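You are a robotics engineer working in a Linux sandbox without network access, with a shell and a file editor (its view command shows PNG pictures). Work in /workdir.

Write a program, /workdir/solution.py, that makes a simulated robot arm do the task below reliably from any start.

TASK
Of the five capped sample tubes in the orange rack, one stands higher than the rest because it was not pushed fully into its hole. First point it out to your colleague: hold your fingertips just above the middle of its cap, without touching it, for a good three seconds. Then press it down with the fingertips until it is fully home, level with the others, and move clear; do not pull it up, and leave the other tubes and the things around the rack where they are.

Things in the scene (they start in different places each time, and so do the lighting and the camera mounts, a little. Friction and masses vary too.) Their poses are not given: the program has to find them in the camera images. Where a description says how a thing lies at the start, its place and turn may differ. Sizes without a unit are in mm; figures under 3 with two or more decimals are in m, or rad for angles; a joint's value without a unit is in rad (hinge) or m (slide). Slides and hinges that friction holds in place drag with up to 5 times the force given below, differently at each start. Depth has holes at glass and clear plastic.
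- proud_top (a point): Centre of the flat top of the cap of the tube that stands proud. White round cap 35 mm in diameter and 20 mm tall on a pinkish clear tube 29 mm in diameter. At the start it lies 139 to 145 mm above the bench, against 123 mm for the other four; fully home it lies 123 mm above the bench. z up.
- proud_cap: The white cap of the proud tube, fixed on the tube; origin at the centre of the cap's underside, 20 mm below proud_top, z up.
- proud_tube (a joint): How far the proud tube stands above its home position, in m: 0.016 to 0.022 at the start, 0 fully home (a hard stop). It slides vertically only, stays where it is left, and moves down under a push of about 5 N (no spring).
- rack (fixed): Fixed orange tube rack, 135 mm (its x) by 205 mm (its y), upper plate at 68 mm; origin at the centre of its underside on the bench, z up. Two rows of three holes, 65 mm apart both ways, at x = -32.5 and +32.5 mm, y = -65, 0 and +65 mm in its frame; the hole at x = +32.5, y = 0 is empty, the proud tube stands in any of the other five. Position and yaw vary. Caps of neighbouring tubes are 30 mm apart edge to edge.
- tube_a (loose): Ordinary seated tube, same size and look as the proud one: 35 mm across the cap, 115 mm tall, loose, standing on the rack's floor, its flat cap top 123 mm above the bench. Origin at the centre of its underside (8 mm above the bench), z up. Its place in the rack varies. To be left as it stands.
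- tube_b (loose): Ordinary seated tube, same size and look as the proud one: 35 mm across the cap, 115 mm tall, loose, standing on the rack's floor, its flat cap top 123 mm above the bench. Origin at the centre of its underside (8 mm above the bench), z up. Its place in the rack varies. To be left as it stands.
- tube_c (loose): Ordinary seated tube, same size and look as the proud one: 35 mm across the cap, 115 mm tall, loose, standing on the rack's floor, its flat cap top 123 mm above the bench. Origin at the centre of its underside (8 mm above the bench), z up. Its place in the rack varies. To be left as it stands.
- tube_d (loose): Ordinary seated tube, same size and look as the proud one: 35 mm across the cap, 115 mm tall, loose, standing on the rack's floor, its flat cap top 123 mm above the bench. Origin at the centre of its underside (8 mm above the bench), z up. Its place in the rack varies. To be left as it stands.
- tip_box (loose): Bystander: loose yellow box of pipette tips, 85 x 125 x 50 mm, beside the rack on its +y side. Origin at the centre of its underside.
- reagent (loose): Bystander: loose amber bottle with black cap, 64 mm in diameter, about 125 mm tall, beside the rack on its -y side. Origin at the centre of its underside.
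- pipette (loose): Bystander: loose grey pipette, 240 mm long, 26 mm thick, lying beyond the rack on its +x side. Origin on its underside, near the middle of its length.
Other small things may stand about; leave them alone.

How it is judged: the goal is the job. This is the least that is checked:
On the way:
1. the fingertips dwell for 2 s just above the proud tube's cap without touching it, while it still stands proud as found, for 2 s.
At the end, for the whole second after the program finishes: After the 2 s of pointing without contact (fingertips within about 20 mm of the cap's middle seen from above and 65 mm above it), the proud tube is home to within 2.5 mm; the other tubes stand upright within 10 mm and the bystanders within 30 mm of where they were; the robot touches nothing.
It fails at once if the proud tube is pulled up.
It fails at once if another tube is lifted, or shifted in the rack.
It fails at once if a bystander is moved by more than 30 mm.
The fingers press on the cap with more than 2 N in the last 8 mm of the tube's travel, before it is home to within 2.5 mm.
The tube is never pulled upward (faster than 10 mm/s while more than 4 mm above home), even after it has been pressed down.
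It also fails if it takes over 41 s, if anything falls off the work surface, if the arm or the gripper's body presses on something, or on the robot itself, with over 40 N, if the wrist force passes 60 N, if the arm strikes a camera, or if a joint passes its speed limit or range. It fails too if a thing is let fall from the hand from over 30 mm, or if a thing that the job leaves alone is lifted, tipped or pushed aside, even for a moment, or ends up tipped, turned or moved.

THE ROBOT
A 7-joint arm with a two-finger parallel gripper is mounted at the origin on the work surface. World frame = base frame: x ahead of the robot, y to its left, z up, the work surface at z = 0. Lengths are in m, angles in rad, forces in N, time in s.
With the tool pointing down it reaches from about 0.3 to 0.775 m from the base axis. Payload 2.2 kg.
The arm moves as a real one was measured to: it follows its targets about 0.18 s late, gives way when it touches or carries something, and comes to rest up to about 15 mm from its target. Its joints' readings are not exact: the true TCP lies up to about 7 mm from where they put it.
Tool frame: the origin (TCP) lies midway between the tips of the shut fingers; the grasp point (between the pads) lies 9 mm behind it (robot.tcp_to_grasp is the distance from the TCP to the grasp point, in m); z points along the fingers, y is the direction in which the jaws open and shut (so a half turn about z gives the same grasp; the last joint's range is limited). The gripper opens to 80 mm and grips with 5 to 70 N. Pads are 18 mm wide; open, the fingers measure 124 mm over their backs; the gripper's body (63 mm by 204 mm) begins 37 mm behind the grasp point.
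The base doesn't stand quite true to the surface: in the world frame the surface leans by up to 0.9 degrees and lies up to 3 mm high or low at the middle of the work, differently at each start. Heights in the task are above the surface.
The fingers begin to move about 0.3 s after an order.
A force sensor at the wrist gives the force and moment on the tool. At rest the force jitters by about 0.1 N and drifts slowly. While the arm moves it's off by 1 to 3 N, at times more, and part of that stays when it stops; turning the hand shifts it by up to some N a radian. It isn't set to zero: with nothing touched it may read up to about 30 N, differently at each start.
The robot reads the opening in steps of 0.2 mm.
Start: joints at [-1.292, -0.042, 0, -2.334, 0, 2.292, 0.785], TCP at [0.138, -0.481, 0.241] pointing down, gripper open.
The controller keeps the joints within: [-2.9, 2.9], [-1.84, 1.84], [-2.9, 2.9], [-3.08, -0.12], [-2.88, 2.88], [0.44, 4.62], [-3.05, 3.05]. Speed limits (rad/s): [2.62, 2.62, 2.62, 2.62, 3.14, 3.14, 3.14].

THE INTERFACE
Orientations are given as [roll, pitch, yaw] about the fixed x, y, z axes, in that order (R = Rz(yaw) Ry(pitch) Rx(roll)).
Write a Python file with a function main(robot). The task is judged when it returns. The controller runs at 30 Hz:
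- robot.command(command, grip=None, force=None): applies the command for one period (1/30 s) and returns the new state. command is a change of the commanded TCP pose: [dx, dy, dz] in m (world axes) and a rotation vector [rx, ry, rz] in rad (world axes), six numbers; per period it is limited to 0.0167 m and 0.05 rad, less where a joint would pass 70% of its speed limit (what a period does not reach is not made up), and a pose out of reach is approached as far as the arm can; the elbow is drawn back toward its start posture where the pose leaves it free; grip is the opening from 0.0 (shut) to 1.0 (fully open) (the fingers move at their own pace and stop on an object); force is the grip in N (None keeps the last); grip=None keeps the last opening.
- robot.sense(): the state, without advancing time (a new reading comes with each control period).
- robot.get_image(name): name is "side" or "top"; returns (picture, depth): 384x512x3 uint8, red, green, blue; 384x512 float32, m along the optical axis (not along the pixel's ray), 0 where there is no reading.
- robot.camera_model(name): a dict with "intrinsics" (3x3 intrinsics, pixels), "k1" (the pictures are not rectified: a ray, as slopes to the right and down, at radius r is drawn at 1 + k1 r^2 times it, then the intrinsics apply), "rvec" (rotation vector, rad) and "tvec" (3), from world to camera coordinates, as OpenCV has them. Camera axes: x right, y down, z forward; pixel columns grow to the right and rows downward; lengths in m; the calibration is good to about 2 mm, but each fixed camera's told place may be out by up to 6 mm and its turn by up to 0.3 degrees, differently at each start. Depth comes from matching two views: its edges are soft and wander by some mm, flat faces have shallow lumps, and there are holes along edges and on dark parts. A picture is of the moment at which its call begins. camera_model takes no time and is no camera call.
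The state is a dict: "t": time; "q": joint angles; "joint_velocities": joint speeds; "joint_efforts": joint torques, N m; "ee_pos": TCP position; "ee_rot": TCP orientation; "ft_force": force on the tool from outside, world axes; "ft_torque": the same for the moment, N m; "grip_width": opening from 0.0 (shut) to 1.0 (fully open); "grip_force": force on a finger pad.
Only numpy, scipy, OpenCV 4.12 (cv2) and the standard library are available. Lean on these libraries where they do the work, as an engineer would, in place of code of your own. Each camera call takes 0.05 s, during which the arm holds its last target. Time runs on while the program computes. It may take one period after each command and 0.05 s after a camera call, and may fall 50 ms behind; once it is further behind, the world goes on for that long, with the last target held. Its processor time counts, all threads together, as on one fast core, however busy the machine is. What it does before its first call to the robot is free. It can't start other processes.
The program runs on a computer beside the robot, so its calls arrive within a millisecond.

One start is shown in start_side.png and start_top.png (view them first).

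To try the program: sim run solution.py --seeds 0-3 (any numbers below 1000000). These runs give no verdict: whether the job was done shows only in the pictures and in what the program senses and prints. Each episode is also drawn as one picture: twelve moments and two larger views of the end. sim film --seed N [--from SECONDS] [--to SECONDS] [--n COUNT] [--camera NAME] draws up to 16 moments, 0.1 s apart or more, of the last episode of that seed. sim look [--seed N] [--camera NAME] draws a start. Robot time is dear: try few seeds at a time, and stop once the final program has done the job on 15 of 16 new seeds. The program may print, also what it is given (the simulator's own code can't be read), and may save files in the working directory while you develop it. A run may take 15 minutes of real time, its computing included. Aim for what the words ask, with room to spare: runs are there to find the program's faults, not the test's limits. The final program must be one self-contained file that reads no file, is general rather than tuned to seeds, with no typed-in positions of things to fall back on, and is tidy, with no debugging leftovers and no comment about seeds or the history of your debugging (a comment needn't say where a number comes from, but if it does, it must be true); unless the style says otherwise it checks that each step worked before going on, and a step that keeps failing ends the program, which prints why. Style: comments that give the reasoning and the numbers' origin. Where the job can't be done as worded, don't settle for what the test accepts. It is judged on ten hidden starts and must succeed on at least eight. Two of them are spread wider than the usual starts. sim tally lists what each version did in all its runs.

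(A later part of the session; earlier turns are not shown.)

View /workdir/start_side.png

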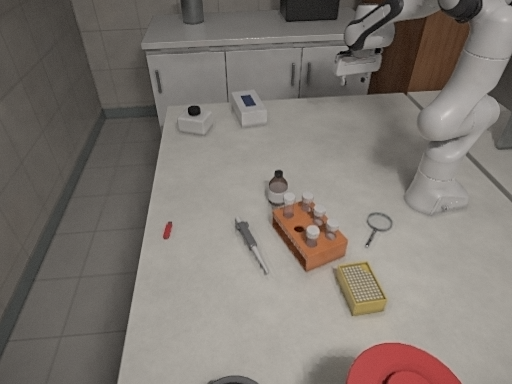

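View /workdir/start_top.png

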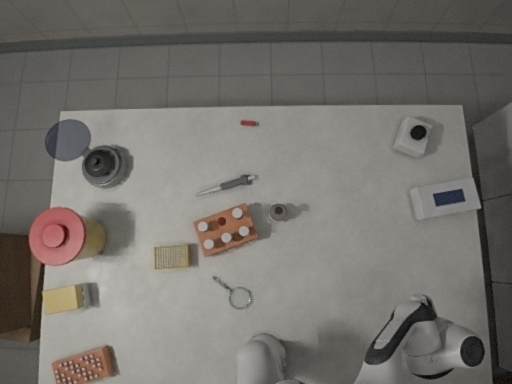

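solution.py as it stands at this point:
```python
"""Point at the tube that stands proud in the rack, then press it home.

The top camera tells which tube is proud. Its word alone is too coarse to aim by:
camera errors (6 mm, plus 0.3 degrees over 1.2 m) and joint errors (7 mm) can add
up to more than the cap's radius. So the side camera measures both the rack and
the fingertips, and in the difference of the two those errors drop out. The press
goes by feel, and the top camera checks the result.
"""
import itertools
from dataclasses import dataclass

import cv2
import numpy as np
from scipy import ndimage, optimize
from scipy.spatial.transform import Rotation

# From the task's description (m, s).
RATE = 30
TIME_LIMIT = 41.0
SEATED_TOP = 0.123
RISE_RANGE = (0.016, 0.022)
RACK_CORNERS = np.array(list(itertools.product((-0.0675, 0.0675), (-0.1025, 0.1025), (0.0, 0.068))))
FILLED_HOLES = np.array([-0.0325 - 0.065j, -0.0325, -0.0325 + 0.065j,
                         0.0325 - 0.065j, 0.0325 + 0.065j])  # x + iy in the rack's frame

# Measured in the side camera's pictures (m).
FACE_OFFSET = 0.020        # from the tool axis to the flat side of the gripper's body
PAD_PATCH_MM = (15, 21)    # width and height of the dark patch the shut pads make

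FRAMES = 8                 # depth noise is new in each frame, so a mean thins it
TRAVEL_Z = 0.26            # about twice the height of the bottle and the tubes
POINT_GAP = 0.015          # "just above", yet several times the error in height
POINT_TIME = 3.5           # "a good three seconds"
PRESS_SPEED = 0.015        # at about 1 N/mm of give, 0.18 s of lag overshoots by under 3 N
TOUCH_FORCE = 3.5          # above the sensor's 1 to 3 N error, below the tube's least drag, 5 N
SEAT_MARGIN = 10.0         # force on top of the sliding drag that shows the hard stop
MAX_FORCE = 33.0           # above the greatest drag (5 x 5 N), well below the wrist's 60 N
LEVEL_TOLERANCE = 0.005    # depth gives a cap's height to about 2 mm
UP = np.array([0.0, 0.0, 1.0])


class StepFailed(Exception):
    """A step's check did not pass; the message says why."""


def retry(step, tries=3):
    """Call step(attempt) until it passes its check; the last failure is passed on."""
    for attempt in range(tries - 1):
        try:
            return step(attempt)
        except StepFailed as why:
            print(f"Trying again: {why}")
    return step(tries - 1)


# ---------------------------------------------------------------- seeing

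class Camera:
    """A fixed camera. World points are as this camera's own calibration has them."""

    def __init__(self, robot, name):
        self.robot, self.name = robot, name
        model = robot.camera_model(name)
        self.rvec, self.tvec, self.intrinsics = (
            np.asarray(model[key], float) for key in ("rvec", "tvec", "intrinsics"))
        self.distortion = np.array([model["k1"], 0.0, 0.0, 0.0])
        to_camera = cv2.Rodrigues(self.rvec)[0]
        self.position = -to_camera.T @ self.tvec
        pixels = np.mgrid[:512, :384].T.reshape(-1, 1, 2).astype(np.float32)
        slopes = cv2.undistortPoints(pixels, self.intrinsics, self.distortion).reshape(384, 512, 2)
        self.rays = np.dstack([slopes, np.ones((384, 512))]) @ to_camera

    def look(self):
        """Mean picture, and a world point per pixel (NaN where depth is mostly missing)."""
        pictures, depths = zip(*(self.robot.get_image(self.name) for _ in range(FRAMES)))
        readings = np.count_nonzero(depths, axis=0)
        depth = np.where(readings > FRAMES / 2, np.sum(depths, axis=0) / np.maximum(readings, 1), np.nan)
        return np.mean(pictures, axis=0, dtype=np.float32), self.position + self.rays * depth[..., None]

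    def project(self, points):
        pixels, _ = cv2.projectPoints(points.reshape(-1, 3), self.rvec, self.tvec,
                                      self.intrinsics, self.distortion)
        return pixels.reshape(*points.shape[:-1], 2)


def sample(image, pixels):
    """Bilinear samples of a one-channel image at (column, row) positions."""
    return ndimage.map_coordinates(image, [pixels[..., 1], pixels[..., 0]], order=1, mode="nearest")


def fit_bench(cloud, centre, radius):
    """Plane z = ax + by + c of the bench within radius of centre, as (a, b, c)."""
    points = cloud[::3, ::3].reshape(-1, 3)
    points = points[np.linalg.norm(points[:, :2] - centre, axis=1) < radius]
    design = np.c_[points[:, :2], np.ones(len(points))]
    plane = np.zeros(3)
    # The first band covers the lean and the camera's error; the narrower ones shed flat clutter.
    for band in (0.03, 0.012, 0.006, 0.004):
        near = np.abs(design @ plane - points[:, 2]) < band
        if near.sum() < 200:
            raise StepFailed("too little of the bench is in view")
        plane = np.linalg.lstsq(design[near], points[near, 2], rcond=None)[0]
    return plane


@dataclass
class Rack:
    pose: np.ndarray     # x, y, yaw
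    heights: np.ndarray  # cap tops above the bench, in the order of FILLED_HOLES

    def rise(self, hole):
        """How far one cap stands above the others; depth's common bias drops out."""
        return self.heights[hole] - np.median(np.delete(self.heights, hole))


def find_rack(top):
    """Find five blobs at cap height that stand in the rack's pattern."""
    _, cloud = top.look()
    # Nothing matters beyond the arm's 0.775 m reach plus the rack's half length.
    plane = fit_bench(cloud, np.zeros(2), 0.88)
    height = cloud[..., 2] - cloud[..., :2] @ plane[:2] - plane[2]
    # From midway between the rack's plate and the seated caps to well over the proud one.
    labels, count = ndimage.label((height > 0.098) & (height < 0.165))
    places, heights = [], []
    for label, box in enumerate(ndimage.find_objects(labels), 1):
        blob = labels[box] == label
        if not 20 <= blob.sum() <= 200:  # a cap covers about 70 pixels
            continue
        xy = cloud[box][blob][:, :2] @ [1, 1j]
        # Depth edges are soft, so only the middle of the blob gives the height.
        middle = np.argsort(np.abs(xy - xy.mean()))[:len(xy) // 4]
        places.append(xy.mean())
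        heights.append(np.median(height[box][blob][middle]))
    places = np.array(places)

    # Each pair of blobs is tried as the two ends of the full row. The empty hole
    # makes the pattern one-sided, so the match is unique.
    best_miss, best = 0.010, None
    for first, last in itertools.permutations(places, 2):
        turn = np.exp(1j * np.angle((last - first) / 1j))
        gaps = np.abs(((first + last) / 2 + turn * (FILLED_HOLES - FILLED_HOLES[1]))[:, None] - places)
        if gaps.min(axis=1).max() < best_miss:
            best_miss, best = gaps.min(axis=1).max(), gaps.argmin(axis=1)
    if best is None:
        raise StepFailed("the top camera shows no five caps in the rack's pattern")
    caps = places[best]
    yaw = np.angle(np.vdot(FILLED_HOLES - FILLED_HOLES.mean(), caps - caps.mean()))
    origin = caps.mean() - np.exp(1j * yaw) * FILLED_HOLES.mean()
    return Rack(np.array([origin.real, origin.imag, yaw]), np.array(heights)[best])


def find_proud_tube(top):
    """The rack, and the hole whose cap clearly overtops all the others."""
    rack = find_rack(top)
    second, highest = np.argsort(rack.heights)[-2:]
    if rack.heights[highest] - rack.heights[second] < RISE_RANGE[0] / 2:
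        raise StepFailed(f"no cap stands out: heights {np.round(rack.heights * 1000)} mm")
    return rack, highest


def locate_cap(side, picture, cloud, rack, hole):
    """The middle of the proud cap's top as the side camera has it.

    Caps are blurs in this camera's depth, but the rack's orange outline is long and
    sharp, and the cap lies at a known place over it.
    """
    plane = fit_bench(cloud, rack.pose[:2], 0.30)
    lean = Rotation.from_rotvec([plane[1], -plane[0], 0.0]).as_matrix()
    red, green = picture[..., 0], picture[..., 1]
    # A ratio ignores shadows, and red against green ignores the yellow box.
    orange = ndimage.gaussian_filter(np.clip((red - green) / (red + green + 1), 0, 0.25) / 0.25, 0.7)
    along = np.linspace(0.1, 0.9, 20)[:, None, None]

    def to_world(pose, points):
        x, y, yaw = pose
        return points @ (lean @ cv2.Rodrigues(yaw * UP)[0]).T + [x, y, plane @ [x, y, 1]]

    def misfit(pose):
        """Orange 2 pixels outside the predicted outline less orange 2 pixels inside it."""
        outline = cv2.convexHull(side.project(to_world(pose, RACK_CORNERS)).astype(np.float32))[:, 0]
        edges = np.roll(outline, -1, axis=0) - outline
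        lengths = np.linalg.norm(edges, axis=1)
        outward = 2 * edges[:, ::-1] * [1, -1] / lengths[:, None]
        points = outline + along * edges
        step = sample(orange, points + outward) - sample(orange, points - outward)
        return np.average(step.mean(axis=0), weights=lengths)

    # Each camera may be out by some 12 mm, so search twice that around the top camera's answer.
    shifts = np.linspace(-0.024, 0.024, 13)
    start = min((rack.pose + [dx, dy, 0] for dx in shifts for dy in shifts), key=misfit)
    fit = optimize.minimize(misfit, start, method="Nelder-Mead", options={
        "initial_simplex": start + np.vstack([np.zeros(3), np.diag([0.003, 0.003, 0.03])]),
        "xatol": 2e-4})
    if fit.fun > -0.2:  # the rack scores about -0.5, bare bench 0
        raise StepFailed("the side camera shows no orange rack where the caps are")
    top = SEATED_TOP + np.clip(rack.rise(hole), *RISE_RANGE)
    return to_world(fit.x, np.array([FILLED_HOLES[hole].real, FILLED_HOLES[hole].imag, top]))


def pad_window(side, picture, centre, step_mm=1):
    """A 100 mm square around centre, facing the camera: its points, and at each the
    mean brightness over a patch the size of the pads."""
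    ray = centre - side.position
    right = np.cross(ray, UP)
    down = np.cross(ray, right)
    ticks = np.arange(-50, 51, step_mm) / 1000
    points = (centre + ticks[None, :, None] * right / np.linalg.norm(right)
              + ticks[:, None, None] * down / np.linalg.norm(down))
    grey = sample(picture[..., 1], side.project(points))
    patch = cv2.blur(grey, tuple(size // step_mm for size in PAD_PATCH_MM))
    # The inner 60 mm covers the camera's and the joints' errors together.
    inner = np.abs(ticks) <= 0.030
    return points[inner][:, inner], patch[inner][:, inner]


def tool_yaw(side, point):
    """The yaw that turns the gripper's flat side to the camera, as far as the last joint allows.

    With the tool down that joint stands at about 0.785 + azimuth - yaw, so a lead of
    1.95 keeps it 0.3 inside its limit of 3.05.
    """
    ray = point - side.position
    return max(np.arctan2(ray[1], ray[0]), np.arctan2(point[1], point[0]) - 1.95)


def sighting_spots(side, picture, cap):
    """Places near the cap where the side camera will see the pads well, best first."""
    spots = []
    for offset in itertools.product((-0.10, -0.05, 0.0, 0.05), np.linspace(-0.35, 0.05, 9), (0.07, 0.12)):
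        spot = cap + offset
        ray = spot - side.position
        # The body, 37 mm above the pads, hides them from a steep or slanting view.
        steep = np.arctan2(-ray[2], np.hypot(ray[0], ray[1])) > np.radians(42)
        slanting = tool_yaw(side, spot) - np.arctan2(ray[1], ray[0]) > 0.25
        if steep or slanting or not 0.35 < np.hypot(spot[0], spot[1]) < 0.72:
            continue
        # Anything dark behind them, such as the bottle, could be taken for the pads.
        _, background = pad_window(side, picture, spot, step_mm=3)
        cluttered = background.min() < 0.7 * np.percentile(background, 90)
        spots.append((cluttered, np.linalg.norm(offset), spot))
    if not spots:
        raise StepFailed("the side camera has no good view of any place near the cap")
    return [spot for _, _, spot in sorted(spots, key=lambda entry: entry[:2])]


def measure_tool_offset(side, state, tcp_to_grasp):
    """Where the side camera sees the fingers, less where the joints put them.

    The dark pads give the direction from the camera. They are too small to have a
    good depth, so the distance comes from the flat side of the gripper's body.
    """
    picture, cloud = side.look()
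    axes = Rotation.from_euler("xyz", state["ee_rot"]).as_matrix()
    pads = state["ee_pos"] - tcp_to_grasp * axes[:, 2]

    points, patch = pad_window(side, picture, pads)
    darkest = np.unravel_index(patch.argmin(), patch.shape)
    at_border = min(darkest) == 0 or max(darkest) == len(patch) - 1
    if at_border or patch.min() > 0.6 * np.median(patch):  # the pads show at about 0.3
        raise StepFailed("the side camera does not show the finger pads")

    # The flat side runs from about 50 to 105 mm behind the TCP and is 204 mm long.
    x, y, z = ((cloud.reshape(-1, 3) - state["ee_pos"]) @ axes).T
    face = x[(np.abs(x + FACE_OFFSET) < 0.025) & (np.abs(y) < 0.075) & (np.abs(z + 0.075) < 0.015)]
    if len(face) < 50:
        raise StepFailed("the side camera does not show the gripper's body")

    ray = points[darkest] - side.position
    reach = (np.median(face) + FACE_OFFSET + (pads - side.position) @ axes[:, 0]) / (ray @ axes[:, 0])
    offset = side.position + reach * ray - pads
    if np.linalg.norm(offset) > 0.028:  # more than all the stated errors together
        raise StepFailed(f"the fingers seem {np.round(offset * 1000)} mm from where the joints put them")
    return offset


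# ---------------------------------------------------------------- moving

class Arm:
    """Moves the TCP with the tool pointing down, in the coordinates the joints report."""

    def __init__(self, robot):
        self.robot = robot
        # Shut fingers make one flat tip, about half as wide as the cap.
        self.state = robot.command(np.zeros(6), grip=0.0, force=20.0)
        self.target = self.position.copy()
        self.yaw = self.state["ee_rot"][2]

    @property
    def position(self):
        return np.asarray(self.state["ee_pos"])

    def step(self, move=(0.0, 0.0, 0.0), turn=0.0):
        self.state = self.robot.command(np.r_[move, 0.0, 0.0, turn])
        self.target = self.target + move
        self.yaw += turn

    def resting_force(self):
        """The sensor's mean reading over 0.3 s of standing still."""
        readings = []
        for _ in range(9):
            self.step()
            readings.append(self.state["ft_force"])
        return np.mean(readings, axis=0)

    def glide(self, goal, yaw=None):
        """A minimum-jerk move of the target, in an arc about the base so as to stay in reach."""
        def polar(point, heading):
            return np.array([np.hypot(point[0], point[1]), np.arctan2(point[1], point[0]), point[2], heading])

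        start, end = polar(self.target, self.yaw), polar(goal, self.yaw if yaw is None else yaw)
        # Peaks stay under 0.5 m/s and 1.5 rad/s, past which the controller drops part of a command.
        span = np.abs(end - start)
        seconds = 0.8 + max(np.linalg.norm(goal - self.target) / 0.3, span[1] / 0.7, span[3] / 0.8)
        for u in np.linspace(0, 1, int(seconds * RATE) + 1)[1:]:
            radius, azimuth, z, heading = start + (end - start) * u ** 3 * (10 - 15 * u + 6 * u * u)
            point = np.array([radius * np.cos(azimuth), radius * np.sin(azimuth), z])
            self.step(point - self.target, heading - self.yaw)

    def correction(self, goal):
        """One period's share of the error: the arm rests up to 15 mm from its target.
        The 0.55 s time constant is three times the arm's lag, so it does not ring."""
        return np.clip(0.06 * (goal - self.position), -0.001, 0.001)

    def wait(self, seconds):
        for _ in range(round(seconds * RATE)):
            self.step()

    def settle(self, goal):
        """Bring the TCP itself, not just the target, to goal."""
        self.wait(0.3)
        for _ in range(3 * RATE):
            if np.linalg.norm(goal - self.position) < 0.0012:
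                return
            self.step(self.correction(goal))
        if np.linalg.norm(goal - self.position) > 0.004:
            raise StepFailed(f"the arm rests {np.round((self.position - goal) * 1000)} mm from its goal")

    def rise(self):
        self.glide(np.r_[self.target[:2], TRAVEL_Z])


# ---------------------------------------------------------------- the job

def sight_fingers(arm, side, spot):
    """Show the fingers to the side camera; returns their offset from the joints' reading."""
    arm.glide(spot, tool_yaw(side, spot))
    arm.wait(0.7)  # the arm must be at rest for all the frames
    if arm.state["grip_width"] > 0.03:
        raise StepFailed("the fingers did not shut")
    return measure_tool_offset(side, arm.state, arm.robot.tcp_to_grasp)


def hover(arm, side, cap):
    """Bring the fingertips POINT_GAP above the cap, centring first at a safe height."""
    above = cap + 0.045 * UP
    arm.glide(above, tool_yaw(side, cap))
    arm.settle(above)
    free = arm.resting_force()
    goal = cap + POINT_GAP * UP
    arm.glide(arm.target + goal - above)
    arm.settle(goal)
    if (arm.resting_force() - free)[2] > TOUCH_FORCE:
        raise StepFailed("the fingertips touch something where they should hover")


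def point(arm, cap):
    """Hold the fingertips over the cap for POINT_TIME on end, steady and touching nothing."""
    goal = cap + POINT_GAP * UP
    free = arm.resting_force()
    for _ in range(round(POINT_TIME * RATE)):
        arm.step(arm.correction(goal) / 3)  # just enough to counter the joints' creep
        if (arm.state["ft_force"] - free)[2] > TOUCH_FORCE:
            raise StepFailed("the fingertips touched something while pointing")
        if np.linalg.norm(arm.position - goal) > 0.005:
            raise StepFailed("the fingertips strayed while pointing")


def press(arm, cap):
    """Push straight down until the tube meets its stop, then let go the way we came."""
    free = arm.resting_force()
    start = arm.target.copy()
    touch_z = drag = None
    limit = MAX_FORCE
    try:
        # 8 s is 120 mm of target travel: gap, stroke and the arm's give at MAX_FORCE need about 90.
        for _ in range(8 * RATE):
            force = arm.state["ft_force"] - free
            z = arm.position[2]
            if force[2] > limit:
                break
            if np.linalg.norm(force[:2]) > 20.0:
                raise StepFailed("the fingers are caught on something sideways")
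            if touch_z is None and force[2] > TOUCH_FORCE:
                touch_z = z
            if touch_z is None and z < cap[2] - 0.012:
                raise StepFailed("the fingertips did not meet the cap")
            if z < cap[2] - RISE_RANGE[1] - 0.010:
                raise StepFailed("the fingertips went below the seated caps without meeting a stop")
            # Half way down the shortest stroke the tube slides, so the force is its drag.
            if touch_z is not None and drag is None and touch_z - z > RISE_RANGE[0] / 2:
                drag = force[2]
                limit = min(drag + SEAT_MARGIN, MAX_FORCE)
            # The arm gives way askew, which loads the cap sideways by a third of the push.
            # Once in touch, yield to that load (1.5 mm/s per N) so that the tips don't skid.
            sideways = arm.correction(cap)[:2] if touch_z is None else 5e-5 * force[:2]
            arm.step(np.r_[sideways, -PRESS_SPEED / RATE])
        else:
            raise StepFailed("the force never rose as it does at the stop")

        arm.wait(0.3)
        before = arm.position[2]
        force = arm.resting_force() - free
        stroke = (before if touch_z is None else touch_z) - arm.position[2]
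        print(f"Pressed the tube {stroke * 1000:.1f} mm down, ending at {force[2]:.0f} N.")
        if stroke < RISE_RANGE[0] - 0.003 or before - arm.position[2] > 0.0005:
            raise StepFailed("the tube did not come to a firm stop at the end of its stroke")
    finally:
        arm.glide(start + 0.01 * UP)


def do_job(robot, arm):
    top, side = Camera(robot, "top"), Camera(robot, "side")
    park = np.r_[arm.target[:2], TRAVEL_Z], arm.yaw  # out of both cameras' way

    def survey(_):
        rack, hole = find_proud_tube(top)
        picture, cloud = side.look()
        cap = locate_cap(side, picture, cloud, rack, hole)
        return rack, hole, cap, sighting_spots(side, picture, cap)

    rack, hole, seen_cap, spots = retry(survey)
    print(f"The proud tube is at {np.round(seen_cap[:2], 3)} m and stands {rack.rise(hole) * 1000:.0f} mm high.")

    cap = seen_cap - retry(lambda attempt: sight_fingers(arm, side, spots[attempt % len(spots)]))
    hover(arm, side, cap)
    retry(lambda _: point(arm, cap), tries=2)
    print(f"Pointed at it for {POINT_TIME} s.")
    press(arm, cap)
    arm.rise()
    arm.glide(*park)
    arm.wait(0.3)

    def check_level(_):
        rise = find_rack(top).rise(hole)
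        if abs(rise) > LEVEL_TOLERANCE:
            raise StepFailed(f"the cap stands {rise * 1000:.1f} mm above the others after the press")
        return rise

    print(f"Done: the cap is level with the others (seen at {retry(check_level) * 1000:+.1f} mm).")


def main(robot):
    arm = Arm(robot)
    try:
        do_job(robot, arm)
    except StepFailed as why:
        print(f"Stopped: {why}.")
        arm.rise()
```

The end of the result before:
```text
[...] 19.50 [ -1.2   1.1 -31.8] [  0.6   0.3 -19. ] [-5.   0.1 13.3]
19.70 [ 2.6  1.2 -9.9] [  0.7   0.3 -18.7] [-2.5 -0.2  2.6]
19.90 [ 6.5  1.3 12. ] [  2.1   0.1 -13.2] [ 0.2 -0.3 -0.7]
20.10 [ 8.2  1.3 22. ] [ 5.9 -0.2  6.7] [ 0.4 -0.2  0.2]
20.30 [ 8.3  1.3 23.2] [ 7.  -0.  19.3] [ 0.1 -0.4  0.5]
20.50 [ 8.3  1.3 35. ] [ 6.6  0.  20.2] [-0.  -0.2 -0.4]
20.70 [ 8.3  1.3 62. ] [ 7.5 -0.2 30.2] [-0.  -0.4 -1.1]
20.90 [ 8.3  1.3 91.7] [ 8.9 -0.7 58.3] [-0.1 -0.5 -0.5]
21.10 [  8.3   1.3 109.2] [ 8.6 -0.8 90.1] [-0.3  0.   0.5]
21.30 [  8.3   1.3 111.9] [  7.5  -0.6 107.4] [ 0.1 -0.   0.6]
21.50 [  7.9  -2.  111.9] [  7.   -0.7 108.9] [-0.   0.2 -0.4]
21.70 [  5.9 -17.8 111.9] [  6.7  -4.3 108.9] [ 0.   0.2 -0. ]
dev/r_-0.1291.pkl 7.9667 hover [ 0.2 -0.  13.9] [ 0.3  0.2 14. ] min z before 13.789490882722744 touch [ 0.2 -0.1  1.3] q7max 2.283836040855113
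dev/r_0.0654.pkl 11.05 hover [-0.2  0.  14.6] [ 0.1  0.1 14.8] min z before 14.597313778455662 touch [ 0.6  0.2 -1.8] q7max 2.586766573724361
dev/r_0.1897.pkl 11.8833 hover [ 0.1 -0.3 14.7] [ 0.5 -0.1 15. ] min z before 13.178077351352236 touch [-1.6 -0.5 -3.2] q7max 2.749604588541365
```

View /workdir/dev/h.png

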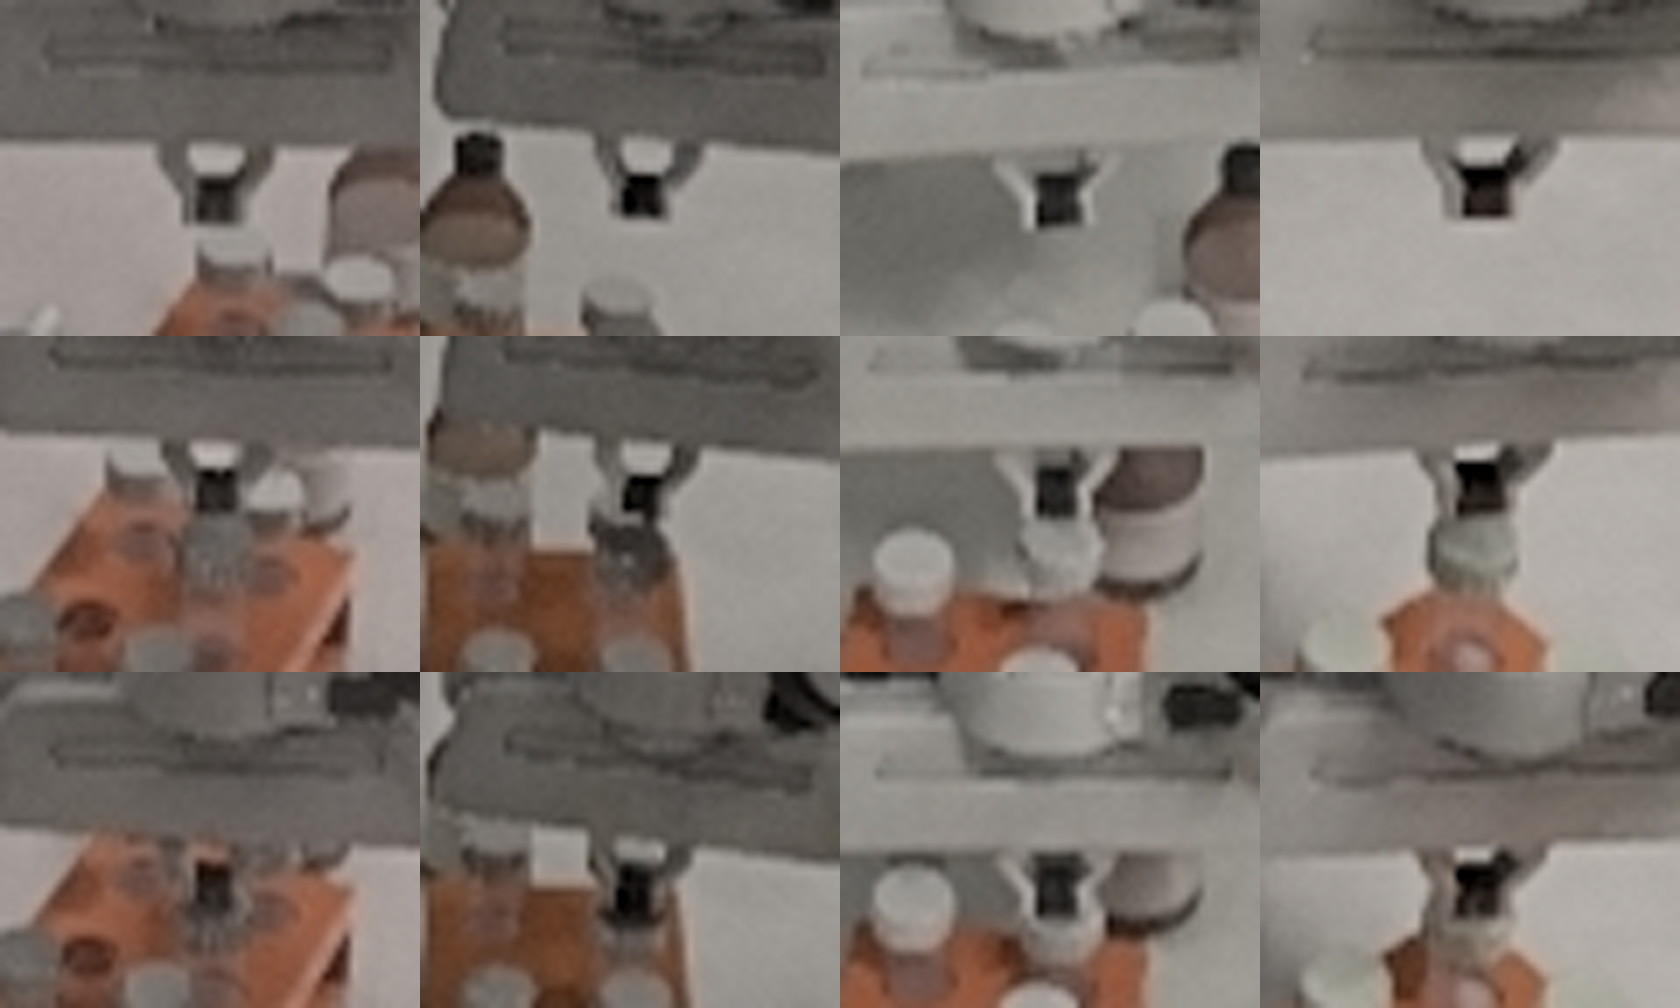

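```bash
cd /workdir; python3 - <<'E'
s=open('solution.py').read()
def rep(a,b):
    global s
    assert s.count(a)==1,a
    s=s.replace(a,b)
rep("TIME_LIMIT = 41.0\n","")
rep("labels, count = ndimage","labels, _ = ndimage")
rep("""        span = np.abs(end - start)
        seconds = 0.8 + max(np.linalg.norm(goal - self.target) / 0.3, span[1] / 0.7, span[3] / 0.8)
""","""        span = np.abs(end - start)
        length = np.linalg.norm(span[:3] * [1, max(start[0], end[0]), 1])
        seconds = 0.8 + max(length / 0.3, span[3] / 0.8)
""")
rep("""    goal = cap + POINT_GAP * UP
    free = arm.resting_force()
    for _ in range(round(POINT""","""    goal = cap + POINT_GAP * UP
    arm.settle(goal)
    free = arm.resting_force()
    for _ in range(round(POINT""")
a=s.index("def press(arm");b=s.index("def do_job")
s=s[:a]+'''def push_to_stop(arm, cap, free, margin):
    """Go straight down until the force is margin above the tube's drag, or MAX_FORCE.
    Returns the height at which the cap was first felt."""
    touch_z = drag = None
    limit = MAX_FORCE
    # 8 s is 120 mm of target travel: gap, stroke and the arm's give at MAX_FORCE need about 90.
    for _ in range(8 * RATE):
        force = arm.state["ft_force"] - free
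        z = arm.position[2]
        if force[2] > limit:
            return z if touch_z is None else touch_z
        if np.linalg.norm(force[:2]) > 20.0:
            raise StepFailed("the fingers are caught on something sideways")
        if np.linalg.norm(arm.position[:2] - cap[:2]) > 0.012:
            raise StepFailed("the fingertips are sliding off the cap")
        if z < cap[2] - RISE_RANGE[1] - 0.008:
            raise StepFailed("the fingertips went below the seated caps without meeting a stop")
        # The cap's height is known to about 3 mm, so a force well above it is sensor error.
        if touch_z is None and force[2] > TOUCH_FORCE and z < cap[2] + 0.006:
            touch_z = z
        # Half way down the shortest stroke the tube slides, so the force is its drag.
        if touch_z is not None and drag is None and min(touch_z, cap[2]) - z > RISE_RANGE[0] / 2:
            drag = force[2]
            limit = min(drag + margin, MAX_FORCE)
        # The arm gives way askew, which loads the cap sideways by about a third of the push.
        # Once in touch, yielding to that load (2.4 mm/s per N) makes a skid less likely.
        sideways = arm.correction(cap)[:2] if touch_z is None else 8e-5 * force[:2]
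        arm.step(np.r_[sideways, -PRESS_SPEED / RATE])
    raise StepFailed("the force never rose as it does at the stop")


def press(arm, cap, margin):
    """Press the tube home, check that it is at its stop, and let go the way we came."""
    free = arm.resting_force()
    start = arm.target.copy()
    try:
        touch_z = push_to_stop(arm, cap, free, margin)
        arm.wait(0.3)
        before = arm.position[2]
        force = arm.resting_force() - free
        after = arm.position[2]
        print(f"Pressed the tube {(touch_z - after) * 1000:.1f} mm down, ending at {force[2]:.0f} N.")
        # A light drag may be felt late, so the stroke may also count from the cap as it was seen.
        if max(touch_z, cap[2]) - after < RISE_RANGE[0] - 0.003 or before - after > 0.0005:
            raise StepFailed("the tube did not come to a firm stop at the end of its stroke")
    finally:
        arm.glide(start + 0.01 * UP)


'''+s[b:]
rep("    press(arm, cap)\n","    # A second press, if one is needed, goes up to the full force.\n    retry(lambda attempt: press(arm, cap, MAX_FORCE if attempt else SEAT_MARGIN), tries=2)\n")
open('solution.py','w').write(s)
E
sim run solution.py --seeds 100-105
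```

```text
seed 100: ran (29.12 s, 0.12 s of it while the program computed)
  peaks (forces smoothed over 0.04 s; joint_speed as a share of its limit): {'wrist_N': 22.88, 'joint_speed': 0.33}
  printed:
    The proud tube is at [ 0.554 -0.032] m and stands 16 mm high.
    Pointed at it for 3.5 s.
    Pressed the tube 17.8 mm down, ending at 22 N.
    Done: the cap is level with the others (seen at -0.7 mm).
seed 101: ran (27.35 s, 0.05 s of it while the program computed)
  peaks (forces smoothed over 0.04 s; joint_speed as a share of its limit): {'wrist_N': 18.21, 'joint_speed': 0.35}
  printed:
    The proud tube is at [ 0.458 -0.157] m and stands 14 mm high.
    Pointed at it for 3.5 s.
    Pressed the tube 19.0 mm down, ending at 18 N.
    Done: the cap is level with the others (seen at -0.8 mm).
seed 102: ran (27.52 s, 0.06 s of it while the program computed)
  peaks (forces smoothed over 0.04 s; joint_speed as a share of its limit): {'wrist_N': 23.21, 'joint_speed': 0.35}
  printed:
    The proud tube is at [0.493 0.039] m and stands 19 mm high.
    Pointed at it for 3.5 s.
    Pressed the tube 20.2 mm down, ending at 23 N.
    Done: the cap is level with the others (seen at +0.7 mm).
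seed 103: ran (27.7 s)
  peaks (forces smoothed over 0.04 s; joint_speed as a share of its limit): {'wrist_N': 23.14, 'joint_speed': 0.33}
  printed:
    The proud tube is at [ 0.491 -0.228] m and stands 16 mm high.
    Pointed at it for 3.5 s.
    Pressed the tube 18.3 mm down, ending at 23 N.
    Done: the cap is level with the others (seen at -3.3 mm).
seed 104: ran (31.33 s)
  peaks (forces smoothed over 0.04 s; joint_speed as a share of its limit): {'wrist_N': 22.57, 'joint_speed': 0.3}
  printed:
    The proud tube is at [0.614 0.085] m and stands 17 mm high.
    Pointed at it for 3.5 s.
    Pressed the tube 16.9 mm down, ending at 22 N.
    Done: the cap is level with the others (seen at -0.0 mm).
seed 105: ran (31.93 s)
  peaks (forces smoothed over 0.04 s; joint_speed as a share of its limit): {'wrist_N': 17.31, 'joint_speed': 0.32}
  printed:
    The proud tube is at [0.606 0.148] m and stands 19 mm high.
    Pointed at it for 3.5 s.
    Pressed the tube 18.2 mm down, ending at 17 N.
    Done: the cap is level with the others (seen at +1.1 mm).
seed 100 drawn, picture: /workdir/pics/film_20_100.png
seed 101 drawn, picture: /workdir/pics/film_20_101.png
seed 102 drawn, picture: /workdir/pics/film_20_102.png
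seed 103 drawn, picture: /workdir/pics/film_20_103.png
seed 104 drawn, picture: /workdir/pics/film_20_104.png
seed 105 drawn, picture: /workdir/pics/film_20_105.png
6 run
```

View /workdir/pics/film_20_105.png

```bash
cd /workdir; python3 - <<'E'
import pickle,glob,numpy as np
np.set_printoptions(precision=1,suppress=True,linewidth=200)
D=pickle.load(open('dev/r_0.0654.pkl','rb'));L=D['log'];c=D['cap']
for r in L[(L[:,0]>4)&(L[:,0]<11.5)][::6]:print('%.2f'%r[0],(r[1:4]-c)*1e3,(r[4:7]-c)*1e3)
E
```

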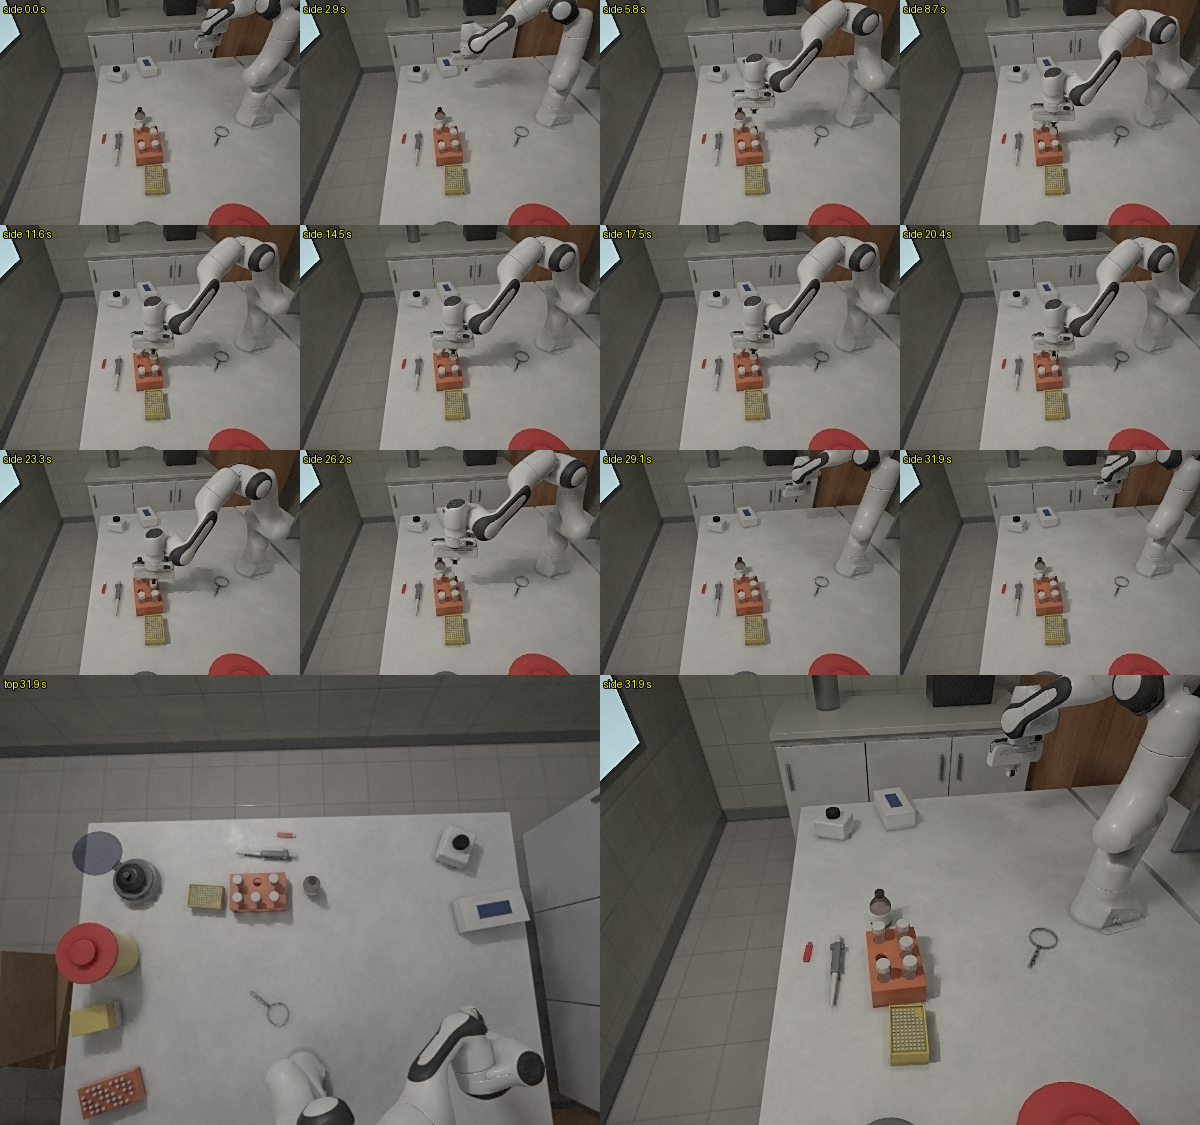

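```text
4.03 [50.   0.9 65.2] [40.8 -2.5 66.8]
4.23 [50.1  2.  65.1] [42.4  2.8 66.2]
4.43 [50.1  2.  65.1] [43.4  1.2 66. ]
4.63 [50.1  2.  65.1] [43.9 -0.2 65.6]
4.83 [50.1  2.  65.1] [44.2 -0.6 65.3]
5.48 [49.   2.  64.7] [44.6 -0.5 65. ]
5.68 [38.7  1.6 60.6] [44.4 -0.4 64.5]
5.88 [20.2  0.9 53.1] [40.4  0.2 59.8]
6.08 [ 4.7  0.2 46.9] [27.2  0.2 48.6]
6.28 [ 0.  0. 45.] [13.2 -0.2 42.7]
6.48 [ 0.  0. 45.] [ 6.6 -0.9 42.7]
6.68 [-0.7  0.2 45.2] [ 5.3 -1.4 43.4]
6.88 [-2.5  0.7 45.8] [ 4.5 -1.2 43.1]
7.08 [-3.9  1.  46.5] [ 3.1 -0.5 43.6]
7.28 [-4.8  1.1 46.8] [ 1.6 -0.2 44.4]
7.48 [-5.   1.1 46.9] [ 0.7 -0.1 44.9]
7.68 [-5.   1.1 46.9] [ 0.3 -0.1 45. ]
7.88 [-5.   1.1 44.6] [ 0.2 -0.1 44.8]
8.08 [-5.   1.1 35. ] [-0.6 -0.2 43. ]
8.28 [-5.   1.1 23.2] [-3.3 -0.6 37. ]
8.48 [-5.   1.1 17.3] [-5.  -0.7 27. ]
8.68 [-5.   1.1 16.9] [-5.  -0.7 20.3]
8.88 [-5.   1.1 16.9] [-4.8 -0.7 19.8]
9.08 [-3.3  1.4 15.2] [-4.7 -0.6 19.8]
9.28 [-1.6  1.6 13.5] [-4.5 -0.5 19.3]
9.48 [-0.   1.8 12.2] [-4.3 -0.5 17.3]
9.68 [ 1.5  1.9 11.7] [-4.2 -0.4 15.5]
9.88 [ 3.   2.1 11.6] [-4.1 -0.4 14.8]
10.08 [ 4.4  2.2 11.8] [-4.  -0.4 14.6]
10.28 [ 5.9  2.4 11.9] [-3.9 -0.4 14.6]
10.48 [ 7.2  2.5 12. ] [-2.8 -0.2 14.8]
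10.68 [ 8.   2.6 12.1] [-1.5 -0.1 14.8]
10.88 [ 8.1  2.6 12.1] [-0.5  0.  14.7]
11.08 [ 8.1  2.6 12.1] [-0.2  0.  14.6]
11.28 [ 8.1  2.6 12.1] [-0.2  0.1 14.6]
11.48 [ 8.2  2.6 12.1] [-0.2  0.1 14.6]
```

```bash
cd /workdir; python3 - <<'E'
s=open('solution.py').read()
a="rack.heights[second] < RISE_RANGE[0] / 2:"
assert a in s
s=s.replace(a,"rack.heights[second] < LEVEL_TOLERANCE:")
s=s.replace("LEVEL_TOLERANCE = 0.005    # depth gives a cap's height to about 2 mm","LEVEL_TOLERANCE = 0.005    # caps this close count as level: depth's lumps are about 2 mm")
s=s.replace("""    # The cap's height is known to about 3 mm, so a force well above it is sensor error.""","""    # The cap's height is known to a few mm, so a force felt higher up is sensor error.""")
open('solution.py','w').write(s)
import solution as S,pickle,numpy as np
d=pickle.load(open('dev/g_53076.pkl','rb'))
class R:
    def camera_model(s,n):return d[n+'_m']
    def get_image(s,n):return d[n][0]
side=S.Camera(R(),'side');pic,_=side.look()
for x in(.33,.45,.6,.75):
    for y in(-.35,0,.25,.42):
        c=np.array([x,y,.14])
        try: sp=S.sighting_spots(side,pic,c);print(x,y,len(sp),np.round(sp[0]-c,2),np.round(S.tool_yaw(side,c),2))
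        except S.StepFailed as e:print(x,y,e)
E
```

```text
0.33 -0.35 60 [0.   0.   0.07] -1.86
0.33 0 38 [0.05 0.   0.07] -1.95
0.33 0.25 8 [ 0.05 -0.2   0.12] -1.3
0.33 0.42 2 [ 0.05 -0.35  0.12] -1.05
0.45 -0.35 48 [0.   0.   0.07] -1.77
0.45 0 70 [0.   0.   0.07] -1.85
0.45 0.25 38 [ 0.05 -0.1   0.07] -1.44
0.45 0.42 14 [ 0.05 -0.25  0.07] -1.2
0.6 -0.35 24 [-0.05  0.05  0.07] -1.65
0.6 0 70 [0.   0.   0.07] -1.68
0.6 0.25 50 [-0.05 -0.1   0.07] -1.56
0.6 0.42 22 [-0.05 -0.2   0.12] -1.34
0.75 -0.35 2 [-0.1   0.05  0.07] -1.53
0.75 0 26 [-0.05  0.    0.07] -1.51
0.75 0.25 23 [-0.05 -0.1   0.12] -1.48
0.75 0.42 9 [-0.05 -0.3   0.07] -1.44
```

```bash
cd /workdir; sim run solution.py --seeds 2000-2007
```

```text
seed 2000: ran (29.59 s, 0.06 s of it while the program computed)
  peaks (forces smoothed over 0.04 s; joint_speed as a share of its limit): {'wrist_N': 23.13, 'joint_speed': 0.35}
  printed:
    The proud tube is at [0.503 0.134] m and stands 23 mm high.
    Pointed at it for 3.5 s.
    Pressed the tube 21.2 mm down, ending at 23 N.
    Done: the cap is level with the others (seen at +2.9 mm).
seed 2001: ran (29.18 s, 0.05 s of it while the program computed)
  peaks (forces smoothed over 0.04 s; joint_speed as a share of its limit): {'wrist_N': 22.69, 'joint_speed': 0.31}
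  printed:
    The proud tube is at [ 0.577 -0.168] m and stands 21 mm high.
    Pointed at it for 3.5 s.
    Pressed the tube 19.5 mm down, ending at 22 N.
    Done: the cap is level with the others (seen at +2.9 mm).
seed 2002: ran (27.17 s)
  peaks (forces smoothed over 0.04 s; joint_speed as a share of its limit): {'wrist_N': 22.95, 'joint_speed': 0.34}
  printed:
    The proud tube is at [0.49  0.183] m and stands 18 mm high.
    Pointed at it for 3.5 s.
    Pressed the tube 18.2 mm down, ending at 22 N.
    Done: the cap is level with the others (seen at +0.0 mm).
seed 2003: ran (28.75 s, 0.05 s of it while the program computed)
  peaks (forces smoothed over 0.04 s; joint_speed as a share of its limit): {'wrist_N': 19.51, 'joint_speed': 0.33}
  printed:
    The proud tube is at [0.443 0.215] m and stands 21 mm high.
    Pointed at it for 3.5 s.
    Pressed the tube 19.4 mm down, ending at 19 N.
    Done: the cap is level with the others (seen at +2.4 mm).
seed 2004: ran (27.67 s)
  peaks (forces smoothed over 0.04 s; joint_speed as a share of its limit): {'wrist_N': 22.47, 'joint_speed': 0.27}
  printed:
    The proud tube is at [ 0.618 -0.244] m and stands 24 mm high.
    Pointed at it for 3.5 s.
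    Pressed the tube 22.6 mm down, ending at 22 N.
    Done: the cap is level with the others (seen at +0.8 mm).
seed 2005: ran (28.27 s)
  peaks (forces smoothed over 0.04 s; joint_speed as a share of its limit): {'wrist_N': 19.15, 'joint_speed': 0.36}
  printed:
    The proud tube is at [0.452 0.063] m and stands 17 mm high.
    Pointed at it for 3.5 s.
    Pressed the tube 17.6 mm down, ending at 19 N.
    Done: the cap is level with the others (seen at +0.2 mm).
seed 2006: ran (26.8 s)
  peaks (forces smoothed over 0.04 s; joint_speed as a share of its limit): {'wrist_N': 22.28, 'joint_speed': 0.32}
  printed:
    The proud tube is at [0.634 0.014] m and stands 19 mm high.
    Pointed at it for 3.5 s.
    Pressed the tube 20.3 mm down, ending at 22 N.
    Done: the cap is level with the others (seen at +1.7 mm).
seed 2007: ran (24.83 s)
  peaks (forces smoothed over 0.04 s; joint_speed as a share of its limit): {'wrist_N': 23.61, 'joint_speed': 0.36}
  printed:
    The proud tube is at [ 0.461 -0.121] m and stands 22 mm high.
    Pointed at it for 3.5 s.
    Pressed the tube 21.8 mm down, ending at 23 N.
    Done: the cap is level with the others (seen at +1.3 mm).
seed 2000 drawn, picture: /workdir/pics/film_28_2000.png
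seed 2001 drawn, picture: /workdir/pics/film_28_2001.png
seed 2002 drawn, picture: /workdir/pics/film_28_2002.png
seed 2003 drawn, picture: /workdir/pics/film_28_2003.png
seed 2004 drawn, picture: /workdir/pics/film_28_2004.png
seed 2005 drawn, picture: /workdir/pics/film_28_2005.png
seed 2006 drawn, picture: /workdir/pics/film_28_2006.png
seed 2007 drawn, picture: /workdir/pics/film_28_2007.png
8 run
```

```bash
cd /workdir; sim run solution.py --seeds 2008-2015; sim tally
```

View /workdir/pics/film_28_2001.png

```text
seed 2008: ran (31.27 s)
  peaks (forces smoothed over 0.04 s; joint_speed as a share of its limit): {'wrist_N': 22.38, 'joint_speed': 0.29}
  printed:
    The proud tube is at [0.649 0.057] m and stands 22 mm high.
    Pointed at it for 3.5 s.
    Pressed the tube 21.3 mm down, ending at 22 N.
    Done: the cap is level with the others (seen at +0.5 mm).
seed 2009: ran (29.17 s)
  peaks (forces smoothed over 0.04 s; joint_speed as a share of its limit): {'wrist_N': 23.39, 'joint_speed': 0.35}
  printed:
    The proud tube is at [0.475 0.131] m and stands 21 mm high.
    Pointed at it for 3.5 s.
    Pressed the tube 20.3 mm down, ending at 23 N.
    Done: the cap is level with the others (seen at +1.9 mm).
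seed 2010: ran (27.23 s)
  peaks (forces smoothed over 0.04 s; joint_speed as a share of its limit): {'wrist_N': 22.61, 'joint_speed': 0.33}
  printed:
    The proud tube is at [0.535 0.148] m and stands 16 mm high.
    Pointed at it for 3.5 s.
    Pressed the tube 17.3 mm down, ending at 22 N.
    Done: the cap is level with the others (seen at -0.2 mm).
seed 2011: ran (27.63 s)
  peaks (forces smoothed over 0.04 s; joint_speed as a share of its limit): {'wrist_N': 23.27, 'joint_speed': 0.35}
  printed:
    The proud tube is at [ 0.493 -0.119] m and stands 17 mm high.
    Pointed at it for 3.5 s.
    Pressed the tube 17.5 mm down, ending at 23 N.
    Done: the cap is level with the others (seen at +0.7 mm).
seed 2012: ran (26.97 s)
  peaks (forces smoothed over 0.04 s; joint_speed as a share of its limit): {'wrist_N': 23.09, 'joint_speed': 0.36}
  printed:
    The proud tube is at [ 0.421 -0.269] m and stands 19 mm high.
    Pointed at it for 3.5 s.
    Pressed the tube 16.8 mm down, ending at 23 N.
    Done: the cap is level with the others (seen at +1.8 mm).
seed 2013: ran (23.8 s)
  peaks (forces smoothed over 0.04 s; joint_speed as a share of its limit): {'wrist_N': 23.8, 'joint_speed': 0.37}
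  printed:
    The proud tube is at [ 0.412 -0.256] m and stands 22 mm high.
    Pointed at it for 3.5 s.
    Pressed the tube 19.7 mm down, ending at 23 N.
    Done: the cap is level with the others (seen at +2.9 mm).
seed 2014: ran (29.23 s)
  peaks (forces smoothed over 0.04 s; joint_speed as a share of its limit): {'wrist_N': 22.17, 'joint_speed': 0.26}
  printed:
    The proud tube is at [0.651 0.046] m and stands 17 mm high.
    Pointed at it for 3.5 s.
    Pressed the tube 21.5 mm down, ending at 22 N.
    Done: the cap is level with the others (seen at -2.5 mm).
seed 2015: ran (25.08 s, 0.05 s of it while the program computed)
  peaks (forces smoothed over 0.04 s; joint_speed as a share of its limit): {'wrist_N': 21.53, 'joint_speed': 0.36}
  printed:
    The proud tube is at [0.459 0.021] m and stands 17 mm high.
    Pointed at it for 3.5 s.
    Pressed the tube 18.8 mm down, ending at 21 N.
    Done: the cap is level with the others (seen at -0.3 mm).
seed 2008 drawn, picture: /workdir/pics/film_36_2008.png
seed 2009 drawn, picture: /workdir/pics/film_36_2009.png
seed 2010 drawn, picture: /workdir/pics/film_36_2010.png
seed 2011 drawn, picture: /workdir/pics/film_36_2011.png
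seed 2012 drawn, picture: /workdir/pics/film_36_2012.png
seed 2013 drawn, picture: /workdir/pics/film_36_2013.png
seed 2014 drawn, picture: /workdir/pics/film_36_2014.png
seed 2015 drawn, picture: /workdir/pics/film_36_2015.png
8 run
version 1, dev/grab.py: 6 runs, on seeds 0-5; peak wrist force 0 N, highest fall 0 mm, largest shift of a thing to be left alone 0 mm
version 2, dev/t1.py: 4 runs, on seeds 0-3; peak wrist force 37 N, highest fall 0 mm, largest shift of a thing to be left alone 0 mm
version 3, dev/t2.py: 4 runs, on seeds 1,4-6; peak wrist force 25 N, highest fall 0 mm, largest shift of a thing to be left alone 0 mm
version 4, solution.py: 6 runs, on seeds 100-105; peak wrist force 23 N, highest fall 0 mm, largest shift of a thing to be left alone 0 mm
version 5, solution.py as it stands: 16 runs, on seeds 2000-2015; peak wrist force 24 N, highest fall 0 mm, largest shift of a thing to be left alone 0 mm
```

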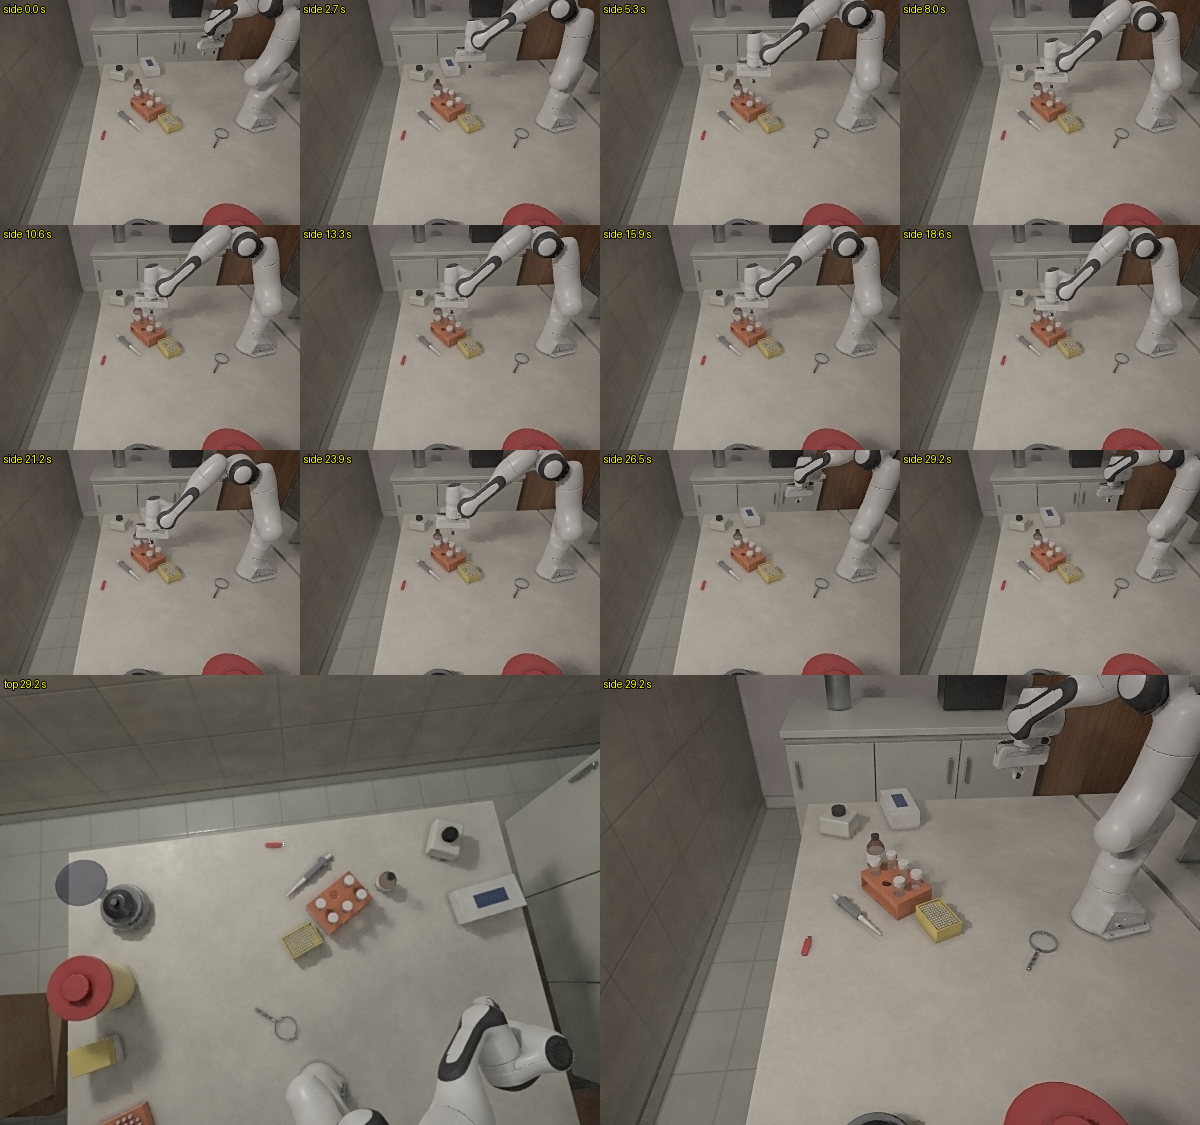

